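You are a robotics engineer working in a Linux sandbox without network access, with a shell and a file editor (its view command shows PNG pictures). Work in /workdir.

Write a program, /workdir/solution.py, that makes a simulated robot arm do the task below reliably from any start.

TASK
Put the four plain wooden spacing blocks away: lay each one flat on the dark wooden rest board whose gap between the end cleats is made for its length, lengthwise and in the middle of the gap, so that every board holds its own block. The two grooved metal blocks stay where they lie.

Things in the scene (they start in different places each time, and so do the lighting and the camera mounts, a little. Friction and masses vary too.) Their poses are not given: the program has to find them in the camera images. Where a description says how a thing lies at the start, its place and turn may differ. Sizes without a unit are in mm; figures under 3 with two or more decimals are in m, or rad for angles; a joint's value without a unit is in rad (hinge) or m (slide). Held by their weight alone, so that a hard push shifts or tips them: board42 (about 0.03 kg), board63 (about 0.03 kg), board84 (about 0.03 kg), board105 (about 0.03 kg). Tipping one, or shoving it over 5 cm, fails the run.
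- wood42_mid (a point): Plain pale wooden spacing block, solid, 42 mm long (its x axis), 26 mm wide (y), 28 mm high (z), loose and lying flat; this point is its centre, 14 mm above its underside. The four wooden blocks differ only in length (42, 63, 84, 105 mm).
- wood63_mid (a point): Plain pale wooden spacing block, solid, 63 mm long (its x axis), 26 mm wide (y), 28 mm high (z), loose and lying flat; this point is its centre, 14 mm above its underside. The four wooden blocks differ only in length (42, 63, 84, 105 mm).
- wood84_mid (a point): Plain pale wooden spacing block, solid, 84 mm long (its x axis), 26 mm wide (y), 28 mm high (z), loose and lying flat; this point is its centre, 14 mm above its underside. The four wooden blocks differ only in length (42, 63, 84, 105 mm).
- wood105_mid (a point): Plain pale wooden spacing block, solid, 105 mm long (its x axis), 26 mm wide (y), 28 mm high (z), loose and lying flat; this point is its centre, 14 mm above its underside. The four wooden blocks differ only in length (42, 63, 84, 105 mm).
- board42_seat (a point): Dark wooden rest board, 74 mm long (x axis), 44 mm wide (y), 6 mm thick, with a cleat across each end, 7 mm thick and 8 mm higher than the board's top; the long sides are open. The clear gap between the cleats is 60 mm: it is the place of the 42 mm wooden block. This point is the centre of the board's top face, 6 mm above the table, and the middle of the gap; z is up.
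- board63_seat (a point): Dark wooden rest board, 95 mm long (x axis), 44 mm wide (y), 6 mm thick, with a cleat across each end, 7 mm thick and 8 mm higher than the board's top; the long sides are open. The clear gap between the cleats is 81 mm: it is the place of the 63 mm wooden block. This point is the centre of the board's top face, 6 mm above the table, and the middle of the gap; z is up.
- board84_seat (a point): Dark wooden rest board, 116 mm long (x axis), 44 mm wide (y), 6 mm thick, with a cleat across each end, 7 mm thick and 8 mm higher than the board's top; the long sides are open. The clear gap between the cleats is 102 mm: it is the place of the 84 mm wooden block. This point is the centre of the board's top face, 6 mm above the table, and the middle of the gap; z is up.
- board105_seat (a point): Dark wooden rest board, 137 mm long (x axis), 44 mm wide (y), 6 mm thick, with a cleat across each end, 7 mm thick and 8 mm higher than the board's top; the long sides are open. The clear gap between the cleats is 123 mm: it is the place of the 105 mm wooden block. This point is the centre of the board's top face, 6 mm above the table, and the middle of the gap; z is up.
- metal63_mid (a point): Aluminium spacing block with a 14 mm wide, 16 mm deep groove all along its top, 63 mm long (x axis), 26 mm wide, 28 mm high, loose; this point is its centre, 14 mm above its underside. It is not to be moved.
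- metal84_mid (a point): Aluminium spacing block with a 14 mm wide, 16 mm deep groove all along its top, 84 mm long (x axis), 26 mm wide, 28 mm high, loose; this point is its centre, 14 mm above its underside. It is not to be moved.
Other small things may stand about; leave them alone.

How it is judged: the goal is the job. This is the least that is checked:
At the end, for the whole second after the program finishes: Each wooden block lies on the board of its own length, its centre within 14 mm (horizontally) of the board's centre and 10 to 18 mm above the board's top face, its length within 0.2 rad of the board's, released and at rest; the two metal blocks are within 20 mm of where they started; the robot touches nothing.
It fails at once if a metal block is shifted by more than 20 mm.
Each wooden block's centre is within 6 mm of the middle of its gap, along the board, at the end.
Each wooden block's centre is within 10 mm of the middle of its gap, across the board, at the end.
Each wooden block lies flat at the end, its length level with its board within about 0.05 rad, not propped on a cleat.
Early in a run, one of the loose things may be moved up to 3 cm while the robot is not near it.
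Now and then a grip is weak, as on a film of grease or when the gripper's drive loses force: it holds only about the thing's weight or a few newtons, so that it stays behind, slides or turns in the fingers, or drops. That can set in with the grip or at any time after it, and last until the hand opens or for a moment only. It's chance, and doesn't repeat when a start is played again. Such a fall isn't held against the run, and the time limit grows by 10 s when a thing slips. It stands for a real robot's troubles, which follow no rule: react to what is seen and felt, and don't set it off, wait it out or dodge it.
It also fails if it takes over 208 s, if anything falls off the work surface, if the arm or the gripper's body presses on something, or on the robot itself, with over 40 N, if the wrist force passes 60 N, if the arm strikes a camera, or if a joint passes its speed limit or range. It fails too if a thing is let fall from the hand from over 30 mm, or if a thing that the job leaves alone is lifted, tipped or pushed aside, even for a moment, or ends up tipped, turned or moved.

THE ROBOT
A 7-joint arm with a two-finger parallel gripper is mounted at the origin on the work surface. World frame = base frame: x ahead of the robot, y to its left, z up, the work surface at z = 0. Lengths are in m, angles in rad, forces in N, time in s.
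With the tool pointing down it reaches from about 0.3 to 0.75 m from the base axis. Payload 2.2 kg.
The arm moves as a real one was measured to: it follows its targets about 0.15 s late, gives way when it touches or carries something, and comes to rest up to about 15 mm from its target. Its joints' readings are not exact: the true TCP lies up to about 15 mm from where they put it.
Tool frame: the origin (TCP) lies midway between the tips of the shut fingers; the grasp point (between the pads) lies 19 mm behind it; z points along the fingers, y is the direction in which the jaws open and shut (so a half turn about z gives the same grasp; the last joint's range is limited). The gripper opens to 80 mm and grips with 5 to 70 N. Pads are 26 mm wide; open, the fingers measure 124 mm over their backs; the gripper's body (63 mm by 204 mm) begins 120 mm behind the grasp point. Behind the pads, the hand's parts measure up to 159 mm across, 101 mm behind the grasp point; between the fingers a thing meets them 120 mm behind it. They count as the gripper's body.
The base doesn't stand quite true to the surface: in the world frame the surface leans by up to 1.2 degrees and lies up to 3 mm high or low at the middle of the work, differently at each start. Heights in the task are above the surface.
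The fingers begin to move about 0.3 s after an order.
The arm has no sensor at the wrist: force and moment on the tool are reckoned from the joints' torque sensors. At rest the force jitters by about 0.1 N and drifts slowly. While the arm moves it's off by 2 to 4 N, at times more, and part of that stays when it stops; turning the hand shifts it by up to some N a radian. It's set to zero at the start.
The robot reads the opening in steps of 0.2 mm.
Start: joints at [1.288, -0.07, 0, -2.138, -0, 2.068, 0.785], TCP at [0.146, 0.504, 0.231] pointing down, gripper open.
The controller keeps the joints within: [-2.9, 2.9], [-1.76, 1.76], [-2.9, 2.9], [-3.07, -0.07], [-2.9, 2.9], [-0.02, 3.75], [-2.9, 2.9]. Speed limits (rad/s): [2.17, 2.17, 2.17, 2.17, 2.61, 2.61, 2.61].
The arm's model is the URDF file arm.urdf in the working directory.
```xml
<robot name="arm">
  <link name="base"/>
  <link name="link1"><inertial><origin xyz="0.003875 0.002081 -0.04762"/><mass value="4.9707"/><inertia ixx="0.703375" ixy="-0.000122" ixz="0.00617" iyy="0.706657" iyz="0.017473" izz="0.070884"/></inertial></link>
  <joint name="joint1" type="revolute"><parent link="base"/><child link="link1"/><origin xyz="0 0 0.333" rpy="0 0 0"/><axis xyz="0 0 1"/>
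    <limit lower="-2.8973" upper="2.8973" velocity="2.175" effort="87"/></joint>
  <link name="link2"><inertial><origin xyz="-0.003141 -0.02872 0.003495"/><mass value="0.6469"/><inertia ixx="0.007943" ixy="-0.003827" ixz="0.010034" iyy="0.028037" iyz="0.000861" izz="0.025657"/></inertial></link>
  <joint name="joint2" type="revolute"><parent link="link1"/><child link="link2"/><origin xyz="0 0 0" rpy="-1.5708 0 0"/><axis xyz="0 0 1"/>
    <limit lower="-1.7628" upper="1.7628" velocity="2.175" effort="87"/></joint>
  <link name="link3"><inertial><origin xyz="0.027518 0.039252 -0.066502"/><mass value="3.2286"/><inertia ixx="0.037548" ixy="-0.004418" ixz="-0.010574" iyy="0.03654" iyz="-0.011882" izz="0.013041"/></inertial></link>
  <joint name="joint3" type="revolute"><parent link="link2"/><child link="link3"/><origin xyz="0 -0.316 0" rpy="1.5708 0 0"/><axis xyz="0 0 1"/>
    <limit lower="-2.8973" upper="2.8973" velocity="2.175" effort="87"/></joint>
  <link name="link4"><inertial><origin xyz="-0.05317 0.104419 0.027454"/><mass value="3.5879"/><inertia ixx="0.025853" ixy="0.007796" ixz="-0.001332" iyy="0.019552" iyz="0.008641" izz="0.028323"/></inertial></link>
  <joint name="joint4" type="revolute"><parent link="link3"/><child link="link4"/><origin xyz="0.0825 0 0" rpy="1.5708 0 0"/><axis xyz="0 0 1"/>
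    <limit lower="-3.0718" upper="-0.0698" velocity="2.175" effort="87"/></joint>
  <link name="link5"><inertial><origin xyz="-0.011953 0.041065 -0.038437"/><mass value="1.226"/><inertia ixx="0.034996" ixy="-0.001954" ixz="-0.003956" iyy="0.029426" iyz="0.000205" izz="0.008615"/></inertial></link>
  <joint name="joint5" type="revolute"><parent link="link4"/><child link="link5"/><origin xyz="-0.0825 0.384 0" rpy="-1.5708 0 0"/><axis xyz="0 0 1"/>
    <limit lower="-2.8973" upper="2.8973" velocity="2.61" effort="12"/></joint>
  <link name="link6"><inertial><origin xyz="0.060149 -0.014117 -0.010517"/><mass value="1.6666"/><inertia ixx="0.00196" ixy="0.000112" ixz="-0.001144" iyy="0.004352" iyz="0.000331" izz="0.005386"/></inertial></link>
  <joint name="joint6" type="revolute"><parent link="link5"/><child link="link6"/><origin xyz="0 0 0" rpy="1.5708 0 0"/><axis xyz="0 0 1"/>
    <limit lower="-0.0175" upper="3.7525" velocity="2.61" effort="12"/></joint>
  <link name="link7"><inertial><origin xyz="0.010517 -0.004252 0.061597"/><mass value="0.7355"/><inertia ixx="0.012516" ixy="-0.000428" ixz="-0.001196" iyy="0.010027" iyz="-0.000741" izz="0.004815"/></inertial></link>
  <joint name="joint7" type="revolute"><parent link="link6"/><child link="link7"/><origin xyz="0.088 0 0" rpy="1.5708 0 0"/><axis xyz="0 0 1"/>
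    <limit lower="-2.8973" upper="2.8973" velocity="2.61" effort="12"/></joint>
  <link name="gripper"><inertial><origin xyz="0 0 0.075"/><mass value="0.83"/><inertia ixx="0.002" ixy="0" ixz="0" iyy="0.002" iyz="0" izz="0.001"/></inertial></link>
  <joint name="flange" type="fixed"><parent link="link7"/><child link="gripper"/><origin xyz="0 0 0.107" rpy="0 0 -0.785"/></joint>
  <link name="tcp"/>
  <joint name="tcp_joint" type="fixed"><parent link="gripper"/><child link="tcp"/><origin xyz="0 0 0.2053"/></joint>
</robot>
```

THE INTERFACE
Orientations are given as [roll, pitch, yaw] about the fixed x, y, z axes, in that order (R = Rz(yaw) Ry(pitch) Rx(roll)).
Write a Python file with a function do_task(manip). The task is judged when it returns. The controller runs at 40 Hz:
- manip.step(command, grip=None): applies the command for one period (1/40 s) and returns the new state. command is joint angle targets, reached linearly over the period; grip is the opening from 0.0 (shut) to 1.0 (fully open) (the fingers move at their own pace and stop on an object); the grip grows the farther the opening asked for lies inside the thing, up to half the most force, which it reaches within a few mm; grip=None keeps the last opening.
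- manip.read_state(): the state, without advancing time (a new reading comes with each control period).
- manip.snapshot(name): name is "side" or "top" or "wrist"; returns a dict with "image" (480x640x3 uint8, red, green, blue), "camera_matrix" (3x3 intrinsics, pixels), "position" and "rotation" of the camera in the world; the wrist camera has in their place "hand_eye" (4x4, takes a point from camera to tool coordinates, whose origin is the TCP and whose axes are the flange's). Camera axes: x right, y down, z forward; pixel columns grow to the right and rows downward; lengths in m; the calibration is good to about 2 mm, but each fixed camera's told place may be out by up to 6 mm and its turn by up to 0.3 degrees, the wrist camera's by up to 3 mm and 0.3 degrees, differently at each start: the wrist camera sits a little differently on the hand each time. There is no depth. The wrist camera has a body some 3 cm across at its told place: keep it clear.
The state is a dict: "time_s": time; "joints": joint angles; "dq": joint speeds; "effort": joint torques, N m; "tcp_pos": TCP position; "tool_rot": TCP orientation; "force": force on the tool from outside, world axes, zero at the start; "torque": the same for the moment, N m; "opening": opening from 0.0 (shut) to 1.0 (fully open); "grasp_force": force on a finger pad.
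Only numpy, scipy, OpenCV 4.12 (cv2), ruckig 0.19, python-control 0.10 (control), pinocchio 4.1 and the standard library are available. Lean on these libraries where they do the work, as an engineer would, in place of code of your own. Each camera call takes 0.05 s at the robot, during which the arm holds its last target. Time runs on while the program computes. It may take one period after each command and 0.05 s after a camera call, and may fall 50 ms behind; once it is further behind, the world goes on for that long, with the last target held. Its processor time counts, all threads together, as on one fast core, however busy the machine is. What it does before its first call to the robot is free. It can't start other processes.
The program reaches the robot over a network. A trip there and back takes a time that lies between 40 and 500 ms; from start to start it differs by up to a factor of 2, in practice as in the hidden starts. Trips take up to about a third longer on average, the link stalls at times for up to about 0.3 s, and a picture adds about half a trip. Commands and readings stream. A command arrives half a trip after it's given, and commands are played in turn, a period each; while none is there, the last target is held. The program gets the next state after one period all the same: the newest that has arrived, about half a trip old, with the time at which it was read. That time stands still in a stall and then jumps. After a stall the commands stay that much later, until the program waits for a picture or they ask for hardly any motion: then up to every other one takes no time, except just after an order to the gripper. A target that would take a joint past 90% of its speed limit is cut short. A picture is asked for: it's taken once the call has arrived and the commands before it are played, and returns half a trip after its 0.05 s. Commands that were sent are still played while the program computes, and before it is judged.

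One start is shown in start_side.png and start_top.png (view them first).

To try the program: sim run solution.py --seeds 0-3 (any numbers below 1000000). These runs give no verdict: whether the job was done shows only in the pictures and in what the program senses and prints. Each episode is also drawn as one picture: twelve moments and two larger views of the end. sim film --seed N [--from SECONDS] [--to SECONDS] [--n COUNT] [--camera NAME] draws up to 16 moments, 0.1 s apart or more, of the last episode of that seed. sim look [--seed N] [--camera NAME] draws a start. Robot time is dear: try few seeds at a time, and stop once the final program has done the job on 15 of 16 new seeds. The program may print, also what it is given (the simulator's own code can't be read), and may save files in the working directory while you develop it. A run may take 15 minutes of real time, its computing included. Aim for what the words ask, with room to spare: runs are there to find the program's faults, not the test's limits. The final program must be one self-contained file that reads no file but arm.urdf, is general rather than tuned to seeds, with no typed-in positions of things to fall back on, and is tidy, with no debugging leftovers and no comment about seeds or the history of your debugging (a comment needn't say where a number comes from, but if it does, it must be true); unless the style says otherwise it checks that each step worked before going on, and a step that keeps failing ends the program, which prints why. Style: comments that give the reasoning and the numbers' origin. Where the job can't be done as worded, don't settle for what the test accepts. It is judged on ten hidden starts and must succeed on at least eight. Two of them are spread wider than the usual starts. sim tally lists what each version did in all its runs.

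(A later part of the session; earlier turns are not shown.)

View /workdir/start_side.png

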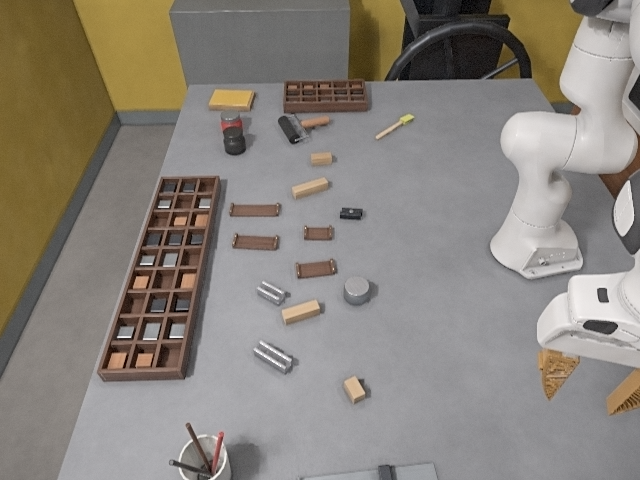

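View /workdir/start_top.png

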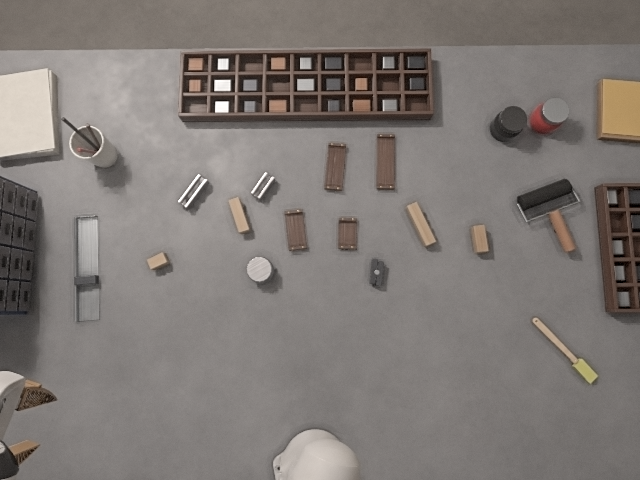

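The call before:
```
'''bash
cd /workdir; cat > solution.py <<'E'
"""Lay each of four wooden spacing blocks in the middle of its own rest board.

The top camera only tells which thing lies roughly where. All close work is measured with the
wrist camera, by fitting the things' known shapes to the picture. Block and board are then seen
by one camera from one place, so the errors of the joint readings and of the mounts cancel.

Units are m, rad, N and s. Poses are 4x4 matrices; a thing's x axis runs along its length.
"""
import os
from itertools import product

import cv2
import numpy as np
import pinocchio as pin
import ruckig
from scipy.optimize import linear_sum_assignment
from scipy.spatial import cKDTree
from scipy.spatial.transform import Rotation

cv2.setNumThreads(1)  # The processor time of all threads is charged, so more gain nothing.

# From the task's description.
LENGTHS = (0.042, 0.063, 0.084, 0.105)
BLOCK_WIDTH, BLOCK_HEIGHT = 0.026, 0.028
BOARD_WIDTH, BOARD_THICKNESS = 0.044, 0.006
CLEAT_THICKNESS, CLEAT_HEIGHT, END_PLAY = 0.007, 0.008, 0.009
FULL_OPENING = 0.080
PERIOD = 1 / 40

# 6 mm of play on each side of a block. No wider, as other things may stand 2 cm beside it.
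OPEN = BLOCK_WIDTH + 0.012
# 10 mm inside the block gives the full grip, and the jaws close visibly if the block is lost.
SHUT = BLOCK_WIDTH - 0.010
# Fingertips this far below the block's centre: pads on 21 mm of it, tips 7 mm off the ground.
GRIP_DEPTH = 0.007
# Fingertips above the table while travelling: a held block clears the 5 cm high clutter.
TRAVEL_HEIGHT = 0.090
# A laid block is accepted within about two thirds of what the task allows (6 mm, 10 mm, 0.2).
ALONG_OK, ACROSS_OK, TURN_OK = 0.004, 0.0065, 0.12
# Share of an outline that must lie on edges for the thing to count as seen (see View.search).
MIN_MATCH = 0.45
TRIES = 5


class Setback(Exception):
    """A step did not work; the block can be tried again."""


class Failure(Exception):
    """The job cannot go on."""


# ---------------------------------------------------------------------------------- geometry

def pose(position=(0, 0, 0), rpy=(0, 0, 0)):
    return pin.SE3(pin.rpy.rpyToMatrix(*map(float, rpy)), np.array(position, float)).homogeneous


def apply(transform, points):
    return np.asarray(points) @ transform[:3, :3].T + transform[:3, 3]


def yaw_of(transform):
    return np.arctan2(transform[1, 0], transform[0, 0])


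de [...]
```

```text
1 sc [0.8  0.42 0.83 0.4  0.82 0.36 0.79 0.47] alt [0.31 0.29 0.33 0.33 0.33 0.29 0.31 0.25] blk 0.57-0.58 brd 0.34-0.37 [0.38 0.83 0.5  0.47] 0.3s
2 sc [0.86 0.44 0.87 0.49 0.82 0.47 0.86 0.37] alt [0.51 0.35 0.47 0.32 0.5  0.29 0.48 0.26] blk 0.48-0.54 brd 0.30-0.31 [0.39 0.79 0.48 0.48] 0.2s
3 sc [0.86 0.48 0.9  0.47 0.86 0.51 0.87 0.44] alt [0.35 0.32 0.34 0.38 0.34 0.31 0.31 0.27] blk 0.51-0.53 brd 0.31-0.33 [0.38 0.8  0.48 0.48] 0.2s
4 sc [0.84 0.48 0.78 0.47 0.87 0.5  0.83 0.53] alt [0.35 0.32 0.35 0.4  0.3  0.39 0.32 0.27] blk 0.44-0.47 brd 0.27-0.29 [0.35 0.73 0.47 0.45] 0.3s
5 sc [0.81 0.5  0.82 0.46 0.71 0.53 0.83 0.5 ] alt [0.33 0.31 0.32 0.33 0.33 0.31 0.34 0.27] blk 0.53-0.57 brd 0.33-0.36 [0.41 0.78 0.48 0.43] 0.3s
6 sc [0.75 0.49 0.76 0.48 0.81 0.41 0.8  0.42] alt [0.32 0.33 0.35 0.3  0.33 0.29 0.39 0.26] blk 0.44-0.45 brd 0.27-0.31 [0.38 0.75 0.48 0.44] 0.3s
7 sc [0.87 0.48 0.88 0.46 0.83 0.48 0.91 0.47] alt [0.34 0.36 0.35 0.37 0.35 0.35 0.33 0.26] blk 0.51-0.52 brd 0.32-0.34 [0.4  0.82 0.5  0.5 ] 0.2s
8 sc [0.81 0.46 0.83 0.5  0.76 0.5  0.86 0.48] alt [0.36 0.32 0.38 0.39 0.35 0.34 0.4  0.27] blk 0.44-0.45 brd 0.28-0.30 [0.36 0.77 0.47 0.47] 0.3s
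9 sc [0.73 0.48 0.67 0.44 0.7  0.47 0.82 0.49] alt [0.29 0.3  0.3  0.3  0.61 0.3  0.27 0.26] blk 0.44-0.46 brd 0.27-0.28 [0.38 0.82 0.48 0.43] 0.3s
10 sc [0.83 0.45 0.86 0.44 0.87 0.41 0.9  0.41] alt [0.34 0.3  0.34 0.31 0.35 0.31 0.31 0.25] blk 0.50-0.52 brd 0.27-0.29 [0.38 0.81 0.47 0.45] 0.2s
11 sc [0.59 0.37 0.75 0.5  0.68 0.42 0.78 0.43] alt [0.29 0.3  0.3  0.31 0.25 0.3  0.19 0.26] blk 0.40-0.43 brd 0.25-0.29 [0.36 0.73 0.47 0.43] 0.3s
12 sc [0.81 0.46 0.76 0.47 0.83 0.44 0.83 0.46] alt [0.52 0.31 0.48 0.3  0.51 0.3  0.46 0.24] blk 0.44-0.45 brd 0.28-0.30 [0.35 0.73 0.47 0.45] 0.3s
13 sc [0.84 0.51 0.86 0.49 0.75 0.48 0.82 0.5 ] alt [0.34 0.31 0.34 0.32 0.32 0.31 0.3  0.26] blk 0.45-0.48 brd 0.25-0.27 [0.37 0.71 0.48 0.46] 0.3s
14 sc [0.63 0.36 0.72 0.45 0.8  0.41 0.69 0.39] alt [0.58 0.28 0.58 0.28 0.56 0.28 0.56 0.24] blk 0.52-0.58 brd 0.33-0.35 [0.36 0.83 0.51 0.51] 0.2s
15 sc [0.81 0.4  0.8  0.44 0.86 0.46 0.86 0.49] alt [0.33 0.31 0.47 0.4  0.33 0.36 0.29 0.24] blk 0.46-0.47 brd 0.24-0.25 [0.35 0.74 0.47 0.43] 0.3s
16 sc [0.71 0.53 0.72 0.51 0.86 0.53 0.81 0.57] alt [0.34 0.33 0.34 0.36 0.34 0.35 0.3  0.26] blk 0.43-0.47 brd 0.24-0.26 [0.33 0.81 0.43 0.44] 0.3s
17 sc [0.8  0.48 0.82 0.46 0.87 0.44 0.84 0.44] alt [0.34 0.32 0.35 0.31 0.36 0.31 0.31 0.27] blk 0.47-0.51 brd 0.29-0.31 [0.77 0.46 0.43] 0.2s
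18 sc [0.8  0.49 0.8  0.45 0.85 0.46 0.83 0.41] alt [0.39 0.32 0.34 0.28 0.33 0.39 0.37 0.26] blk 0.53-0.55 brd 0.26-0.29 [0.73 0.48 0.46] 0.2s
19 sc [0.77 0.46 0.85 0.5  0.78 0.48 0.88 0.53] alt [0.47 0.31 0.39 0.32 0.39 0.32 0.35 0.26] blk 0.43-0.46 brd 0.24-0.26 [0.38 0.8  0.47 0.46] 0.3s
20 sc [0.84 0.46 0.83 0.46 0.84 0.47 0.83 0.37] alt [0.41 0.31 0.41 0.31 0.37 0.31 0.34 0.26] blk 0.55-0.58 brd 0.33-0.35 [0.37 0.85 0.5  0.49] 0.2s
21 sc [0.74 0.44 0.74 0.45 0.8  0.31 0.81 0.43] alt [0.58 0.35 0.61 0.32 0.54 0.32 0.43 0.25] blk 0.43-0.49 brd 0.26-0.30 [0.36 0.78 0.47 0.48] 0.2s
22 sc [0.85 0.45 0.86 0.43 0.89 0.37 0.89 0.49] alt [0.35 0.31 0.36 0.32 0.35 0.35 0.33 0.27] blk 0.53-0.57 brd 0.32-0.34 [0.8  0.47 0.49] 0.2s
23 sc [0.8  0.44 0.81 0.43 0.83 0.48 0.83 0.45] alt [0.33 0.31 0.33 0.31 0.42 0.29 0.29 0.25] blk 0.51-0.54 brd 0.28-0.29 [0.37 0.76 0.47 0.48] 0.2s
24 sc [0.83 0.51 0.84 0.41 0.89 0.48 0.84 0.44] alt [0.33 0.3  0.34 0.31 0.34 0.29 0.39 0.25] blk 0.55-0.59 brd 0.28-0.30 [0.42 0.83 0.49 0.48] 0.2s
25 sc [0.77 0.49 0.73 0.43 0.77 0.48 0.73 0.53] alt [0.42 0.38 0.29 0.39 0.25 0.32 0.24 0.27] blk 0.43-0.45 brd 0.29-0.31 [0.36 0.74 0.46 0.48] 0.3s
26 sc [0.87 0.46 0.84 0.46 0.85 0.4  0.83 0.44] alt [0.39 0.32 0.33 0.32 0.34 0.32 0.3  0.28] blk 0.52-0.55 brd 0.30-0.33 [0.42 0.79 0.49 0.48] 0.2s
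27 sc [0.77 0.38 0.83 0.53 0.85 0.49 0.87 0.49] alt [0.34 0.42 0.38 0.45 0.34 0.34 0.31 0.31] blk 0.51-0.58 brd 0.33-0.38 [0.86 0.52 0.5 ] 0.2s
28 sc [0.83 0.43 0.87 0.48 0.82 0.46 0.88 0.43] alt [0.39 0.41 0.34 0.32 0.34 0.41 0.4  0.25] blk 0.48-0.49 brd 0.27-0.28 [0.35 0.76 0.47 0.48] 0.2s
29 sc [0.78 0.44 0.83 0.41 0.8  0.41 0.82 0.43] alt [0.34 0.3  0.34 0.31 0.34 0.31 0.31 0.24] blk 0.48-0.51 brd 0.33-0.35 [0.39 0.78 0.48 0.48] 0.2s
30 sc [0.79 0.38 0.84 0.39 0.8  0.47 0.87 0.32] alt [0.34 0.27 0.35 0.28 0.34 0.23 0.3  0.25] blk 0.47-0.49 brd 0.21-0.23 [0.75 0.45 0.46] 0.2s
31 sc [0.83 0.47 0.79 0.5  0.69 0.48 0.87 0.5 ] alt [0.34 0.36 0.36 0.34 0.35 0.32 0.21 0.26] blk 0.57-0.64 brd 0.34-0.37 [0.41 0.82 0.51 0.5 ] 0.3s
32 sc [0.78 0.51 0.77 0.35 0.84 0.46 0.59 0.39] alt [0.3  0.29 0.53 0.3  0.32 0.28 0.3  0.25] blk 0.58-0.59 brd 0.36-0.37 [0.43 0.84 0.47 0.44] 0.3s
33 sc [0.85 0.41 0.82 0.42 0.79 0.39 0.79 0.45] alt [0.33 0.31 0.34 0.3  0.35 0.3  0.31 0.27] blk 0.46-0.48 brd 0.28-0.31 [0.79 0.48 0.46] 0.2s
34 sc [0.81 0.39 0.77 0.39 0.78 0.42 0.85 0.41] alt [0.44 0.29 0.38 0.3  0.36 0.3  0.45 0.25] blk 0.54-0.55 brd 0.27-0.31 [0.39 0.86 0.54 0.52] 0.2s
35 sc [0.87 0.48 0.87 0.43 0.8  0.46 0.83 0.44] alt [0.33 0.31 0.34 0.31 0.34 0.33 0.32 0.26] blk 0.46-0.50 brd 0.25-0.28 [0.35 0.73 0.47 0.44] 0.3s
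36 sc [0.84 0.48 0.81 0.48 0.86 0.53 0.87 0.44] alt [0.43 0.38 0.43 0.46 0.43 0.42 0.35 0.27] blk 0.46-0.49 brd 0.24-0.25 [0.36 0.74 0.47 0.45] 0.3s
37 sc [0.75 0.51 0.84 0.53 0.87 0.53 0.85 0.46] alt [0.34 0.32 0.59 0.31 0.34 0.31 0.44 0.28] blk 0.52-0.54 brd 0.31-0.33 [0.43 0.75 0.46 0.43] 0.3s
38 sc [0.71 0.45 0.84 0.42 0.84 0.41 0.84 0.43] alt [0.33 0.36 0.35 0.37 0.35 0.32 0.31 0.26] blk 0.48-0.51 brd 0.29-0.30 [0.36 0.78 0.48 0.47] 0.2s
39 sc [0.64 0.41 0.73 0.47 0.81 0.43 0.74 0.38] alt [0.37 0.29 0.33 0.4  0.29 0.29 0.31 0.27] blk 0.42-0.46 brd 0.22-0.24 [0.33 0.72 0.44 0.44] 0.3s
40 sc [0.77 0.49 0.75 0.43 0.81 0.49 0.87 0.5 ] alt [0.32 0.3  0.35 0.31 0.33 0.31 0.32 0.26] blk 0.46-0.47 brd 0.27-0.28 [0.29 0.71 0.46 0.43] 0.3s
41 sc [0.81 0.36 0.78 0.36 0.76 0.35 0.78 0.36] alt [0.52 0.29 0.49 0.29 0.5  0.28 0.48 0.27] blk 0.51-0.56 brd 0.34-0.37 [0.82 0.51 0.48] 0.2s
42 sc [0.83 0.45 0.78 0.42 0.8  0.4  0.79 0.46] alt [0.51 0.41 0.54 0.41 0.51 0.45 0.31 0.28] blk 0.54-0.57 brd 0.28-0.30 [0.37 0.8  0.5  0.5 ] 0.2s
43 sc [0.78 0.4  0.81 0.4  0.78 0.38 0.79 0.41] alt [0.48 0.3  0.47 0.31 0.49 0.32 0.46 0.27] blk 0.46-0.48 brd 0.27-0.30 [0.77 0.48 0.47] 0.3s
44 sc [0.81 0.52 0.81 0.54 0.85 0.49 0.78 0.52] alt [0.36 0.32 0.38 0.34 0.49 0.34 0.48 0.26] blk 0.46-0.50 brd 0.27-0.29 [0.39 0.76 0.47 0.47] 0.3s
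45 sc [0.87 0.42 0.85 0.44 0.82 0.46 0.77 0.45] alt [0.33 0.3  0.34 0.31 0.34 0.32 0.34 0.26] blk 0.54-0.56 brd 0.28-0.29 [0.36 0.74 0.48 0.45] 0.3s
46 sc [0.76 0.35 0.81 0.43 0.75 0.45 0.75 0.41] alt [0.31 0.26 0.27 0.29 0.28 0.3  0.3  0.23] blk 0.59-0.62 brd 0.37-0.39 [0.44 0.84 0.52 0.48] 0.3s
47 sc [0.79 0.43 0.79 0.42 0.82 0.4  0.81 0.41] alt [0.34 0.31 0.34 0.34 0.34 0.4  0.32 0.26] blk 0.50-0.53 brd 0.31-0.34 [0.79 0.47 0.49] 0.2s
48 sc [0.84 0.44 0.83 0.42 0.82 0.45 0.85 0.39] alt [0.34 0.3  0.34 0.3  0.34 0.3  0.3  0.31] blk 0.52-0.57 brd 0.30-0.31 [0.37 0.82 0.5  0.5 ] 0.2s
49 sc [0.83 0.5  0.9  0.53 0.84 0.48 0.85 0.5 ] alt [0.35 0.41 0.34 0.39 0.34 0.45 0.31 0.27] blk 0.46-0.50 brd 0.27-0.30 [0.4  0.74 0.46 0.47] 0.3s
50 sc [0.82 0.5  0.82 0.5  0.83 0.38 0.83 0.41] alt [0.51 0.31 0.51 0.33 0.53 0.3  0.51 0.27] blk 0.51-0.55 brd 0.26-0.27 [0.37 0.75 0.46 0.45] 0.3s
51 sc [0.73 0.47 0.8  0.37 0.87 0.46 0.82 0.43] alt [0.33 0.3  0.34 0.31 0.43 0.32 0.65 0.25] blk 0.57-0.62 brd 0.34-0.37 [0.39 0.82 0.48 0.42] 0.3s
52 sc [0.85 0.5  0.88 0.49 0.72 0.46 0.77 0.5 ] alt [0.38 0.32 0.37 0.31 0.38 0.3  0.34 0.28] blk 0.47-0.51 brd 0.30-0.32 [0.39 0.77 0.49 0.45] 0.2s
53 sc [0.79 0.44 0.86 0.43 0.84 0.4  0.85 0.41] alt [0.34 0.31 0.45 0.3  0.39 0.31 0.41 0.21] blk 0.45-0.49 brd 0.27-0.29 [0.32 0.76 0.48 0.47] 0.2s
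54 sc [0.79 0.45 0.81 0.45 0.79 0.42 0.85 0.42] alt [0.33 0.34 0.33 0.32 0.33 0.35 0.27 0.27] blk 0.47-0.50 brd 0.25-0.27 [0.31 0.72 0.46 0.44] 0.3s
55 sc [0.78 0.43 0.84 0.46 0.86 0.46 0.87 0.44] alt [0.34 0.3  0.34 0.33 0.34 0.3  0.3  0.26] blk 0.49-0.52 brd 0.32-0.34 [0.35 0.77 0.48 0.42] 0.2s
56 sc [0.69 0.46 0.78 0.46 0.75 0.45 0.73 0.48] alt [0.28 0.3  0.26 0.3  0.24 0.3  0.23 0.26] blk 0.41-0.45 brd 0.29-0.33 [0.39 0.78 0.47 0.45] 0.3s
57 sc [0.82 0.5  0.85 0.43 0.84 0.44 0.85 0.43] alt [0.34 0.31 0.34 0.31 0.33 0.31 0.3  0.27] blk 0.49-0.51 brd 0.25-0.27 [0.35 0.79 0.47 0.42] 0.2s
58 sc [0.83 0.43 0.85 0.47 0.78 0.4  0.73 0.4 ] alt [0.34 0.31 0.33 0.32 0.29 0.32 0.29 0.26] blk 0.57-0.59 brd 0.28-0.30 [0.34 0.81 0.46 0.45] 0.2s
59 sc [0.75 0.45 0.91 0.46 0.85 0.44 0.91 0.47] alt [0.43 0.41 0.35 0.35 0.35 0.32 0.39 0.27] blk 0.54-0.57 brd 0.33-0.36 [0.39 0.79 0.51 0.5 ] 0.3s
60 sc [0.81 0.44 0.79 0.33 0.87 0.43 0.86 0.42] alt [0.35 0.26 0.35 0.29 0.34 0.25 0.3  0.19] blk 0.44-0.51 brd 0.21-0.36 [0.18 0.75 0.44 0.46] 0.2s
61 sc [0.8  0.5  0.84 0.52 0.83 0.49 0.84 0.54] alt [0.54 0.38 0.49 0.41 0.5  0.32 0.5  0.27] blk 0.46-0.50 brd 0.24-0.26 [0.3  0.72 0.42 0.47] 0.3s
62 sc [0.75 0.53 0.81 0.51 0.85 0.49 0.78 0.48] alt [0.33 0.34 0.32 0.37 0.38 0.32 0.28 0.26] blk 0.42-0.46 brd 0.28-0.30 [0.35 0.77 0.47 0.44] 0.3s
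63 sc [0.8  0.45 0.8  0.43 0.86 0.39 0.77 0.33] alt [0.57 0.38 0.53 0.39 0.54 0.37 0.57 0.29] blk 0.50-0.52 brd 0.30-0.32 [0.37 0.79 0.47 0.49] 0.2s
64 sc [0.82 0.46 0.9  0.41 0.82 0.5  0.81 0.46] alt [0.35 0.31 0.34 0.3  0.32 0.31 0.32 0.26] blk 0.45-0.49 brd 0.28-0.30 [0.74 0.48 0.44] 0.2s
65 sc [0.87 0.43 0.85 0.46 0.85 0.43 0.81 0.42] alt [0.58 0.3  0.59 0.31 0.58 0.33 0.54 0.26] blk 0.52-0.54 brd 0.32-0.34 [0.44 0.83 0.54 0.52] 0.2s
66 sc [0.84 0.38 0.82 0.47 0.9  0.42 0.79 0.35] alt [0.34 0.32 0.36 0.31 0.34 0.28 0.36 0.25] blk 0.55-0.58 brd 0.29-0.30 [0.41 0.84 0.51 0.49] 0.2s
67 sc [0.83 0.49 0.83 0.48 0.79 0.46 0.77 0.5 ] alt [0.34 0.3  0.35 0.3  0.35 0.31 0.29 0.26] blk 0.52-0.56 brd 0.31-0.33 [0.4  0.81 0.48 0.44] 0.2s
68 sc [0.83 0.4  0.86 0.46 0.81 0.48 0.85 0.42] alt [0.34 0.3  0.34 0.31 0.35 0.33 0.28 0.26] blk 0.46-0.49 brd 0.32-0.34 [0.82 0.53 0.47] 0.2s
69 sc [0.79 0.46 0.86 0.5  0.75 0.45 0.83 0.38] alt [0.33 0.32 0.32 0.34 0.34 0.34 0.3  0.26] blk 0.45-0.48 brd 0.28-0.30 [0.37 0.79 0.5  0.5 ] 0.3s
70 sc [0.86 0.49 0.87 0.48 0.9  0.53 0.87 0.47] alt [0.37 0.32 0.37 0.33 0.35 0.33 0.32 0.26] blk 0.55-0.56 brd 0.31-0.34 [0.39 0.84 0.51 0.48] 0.2s
```

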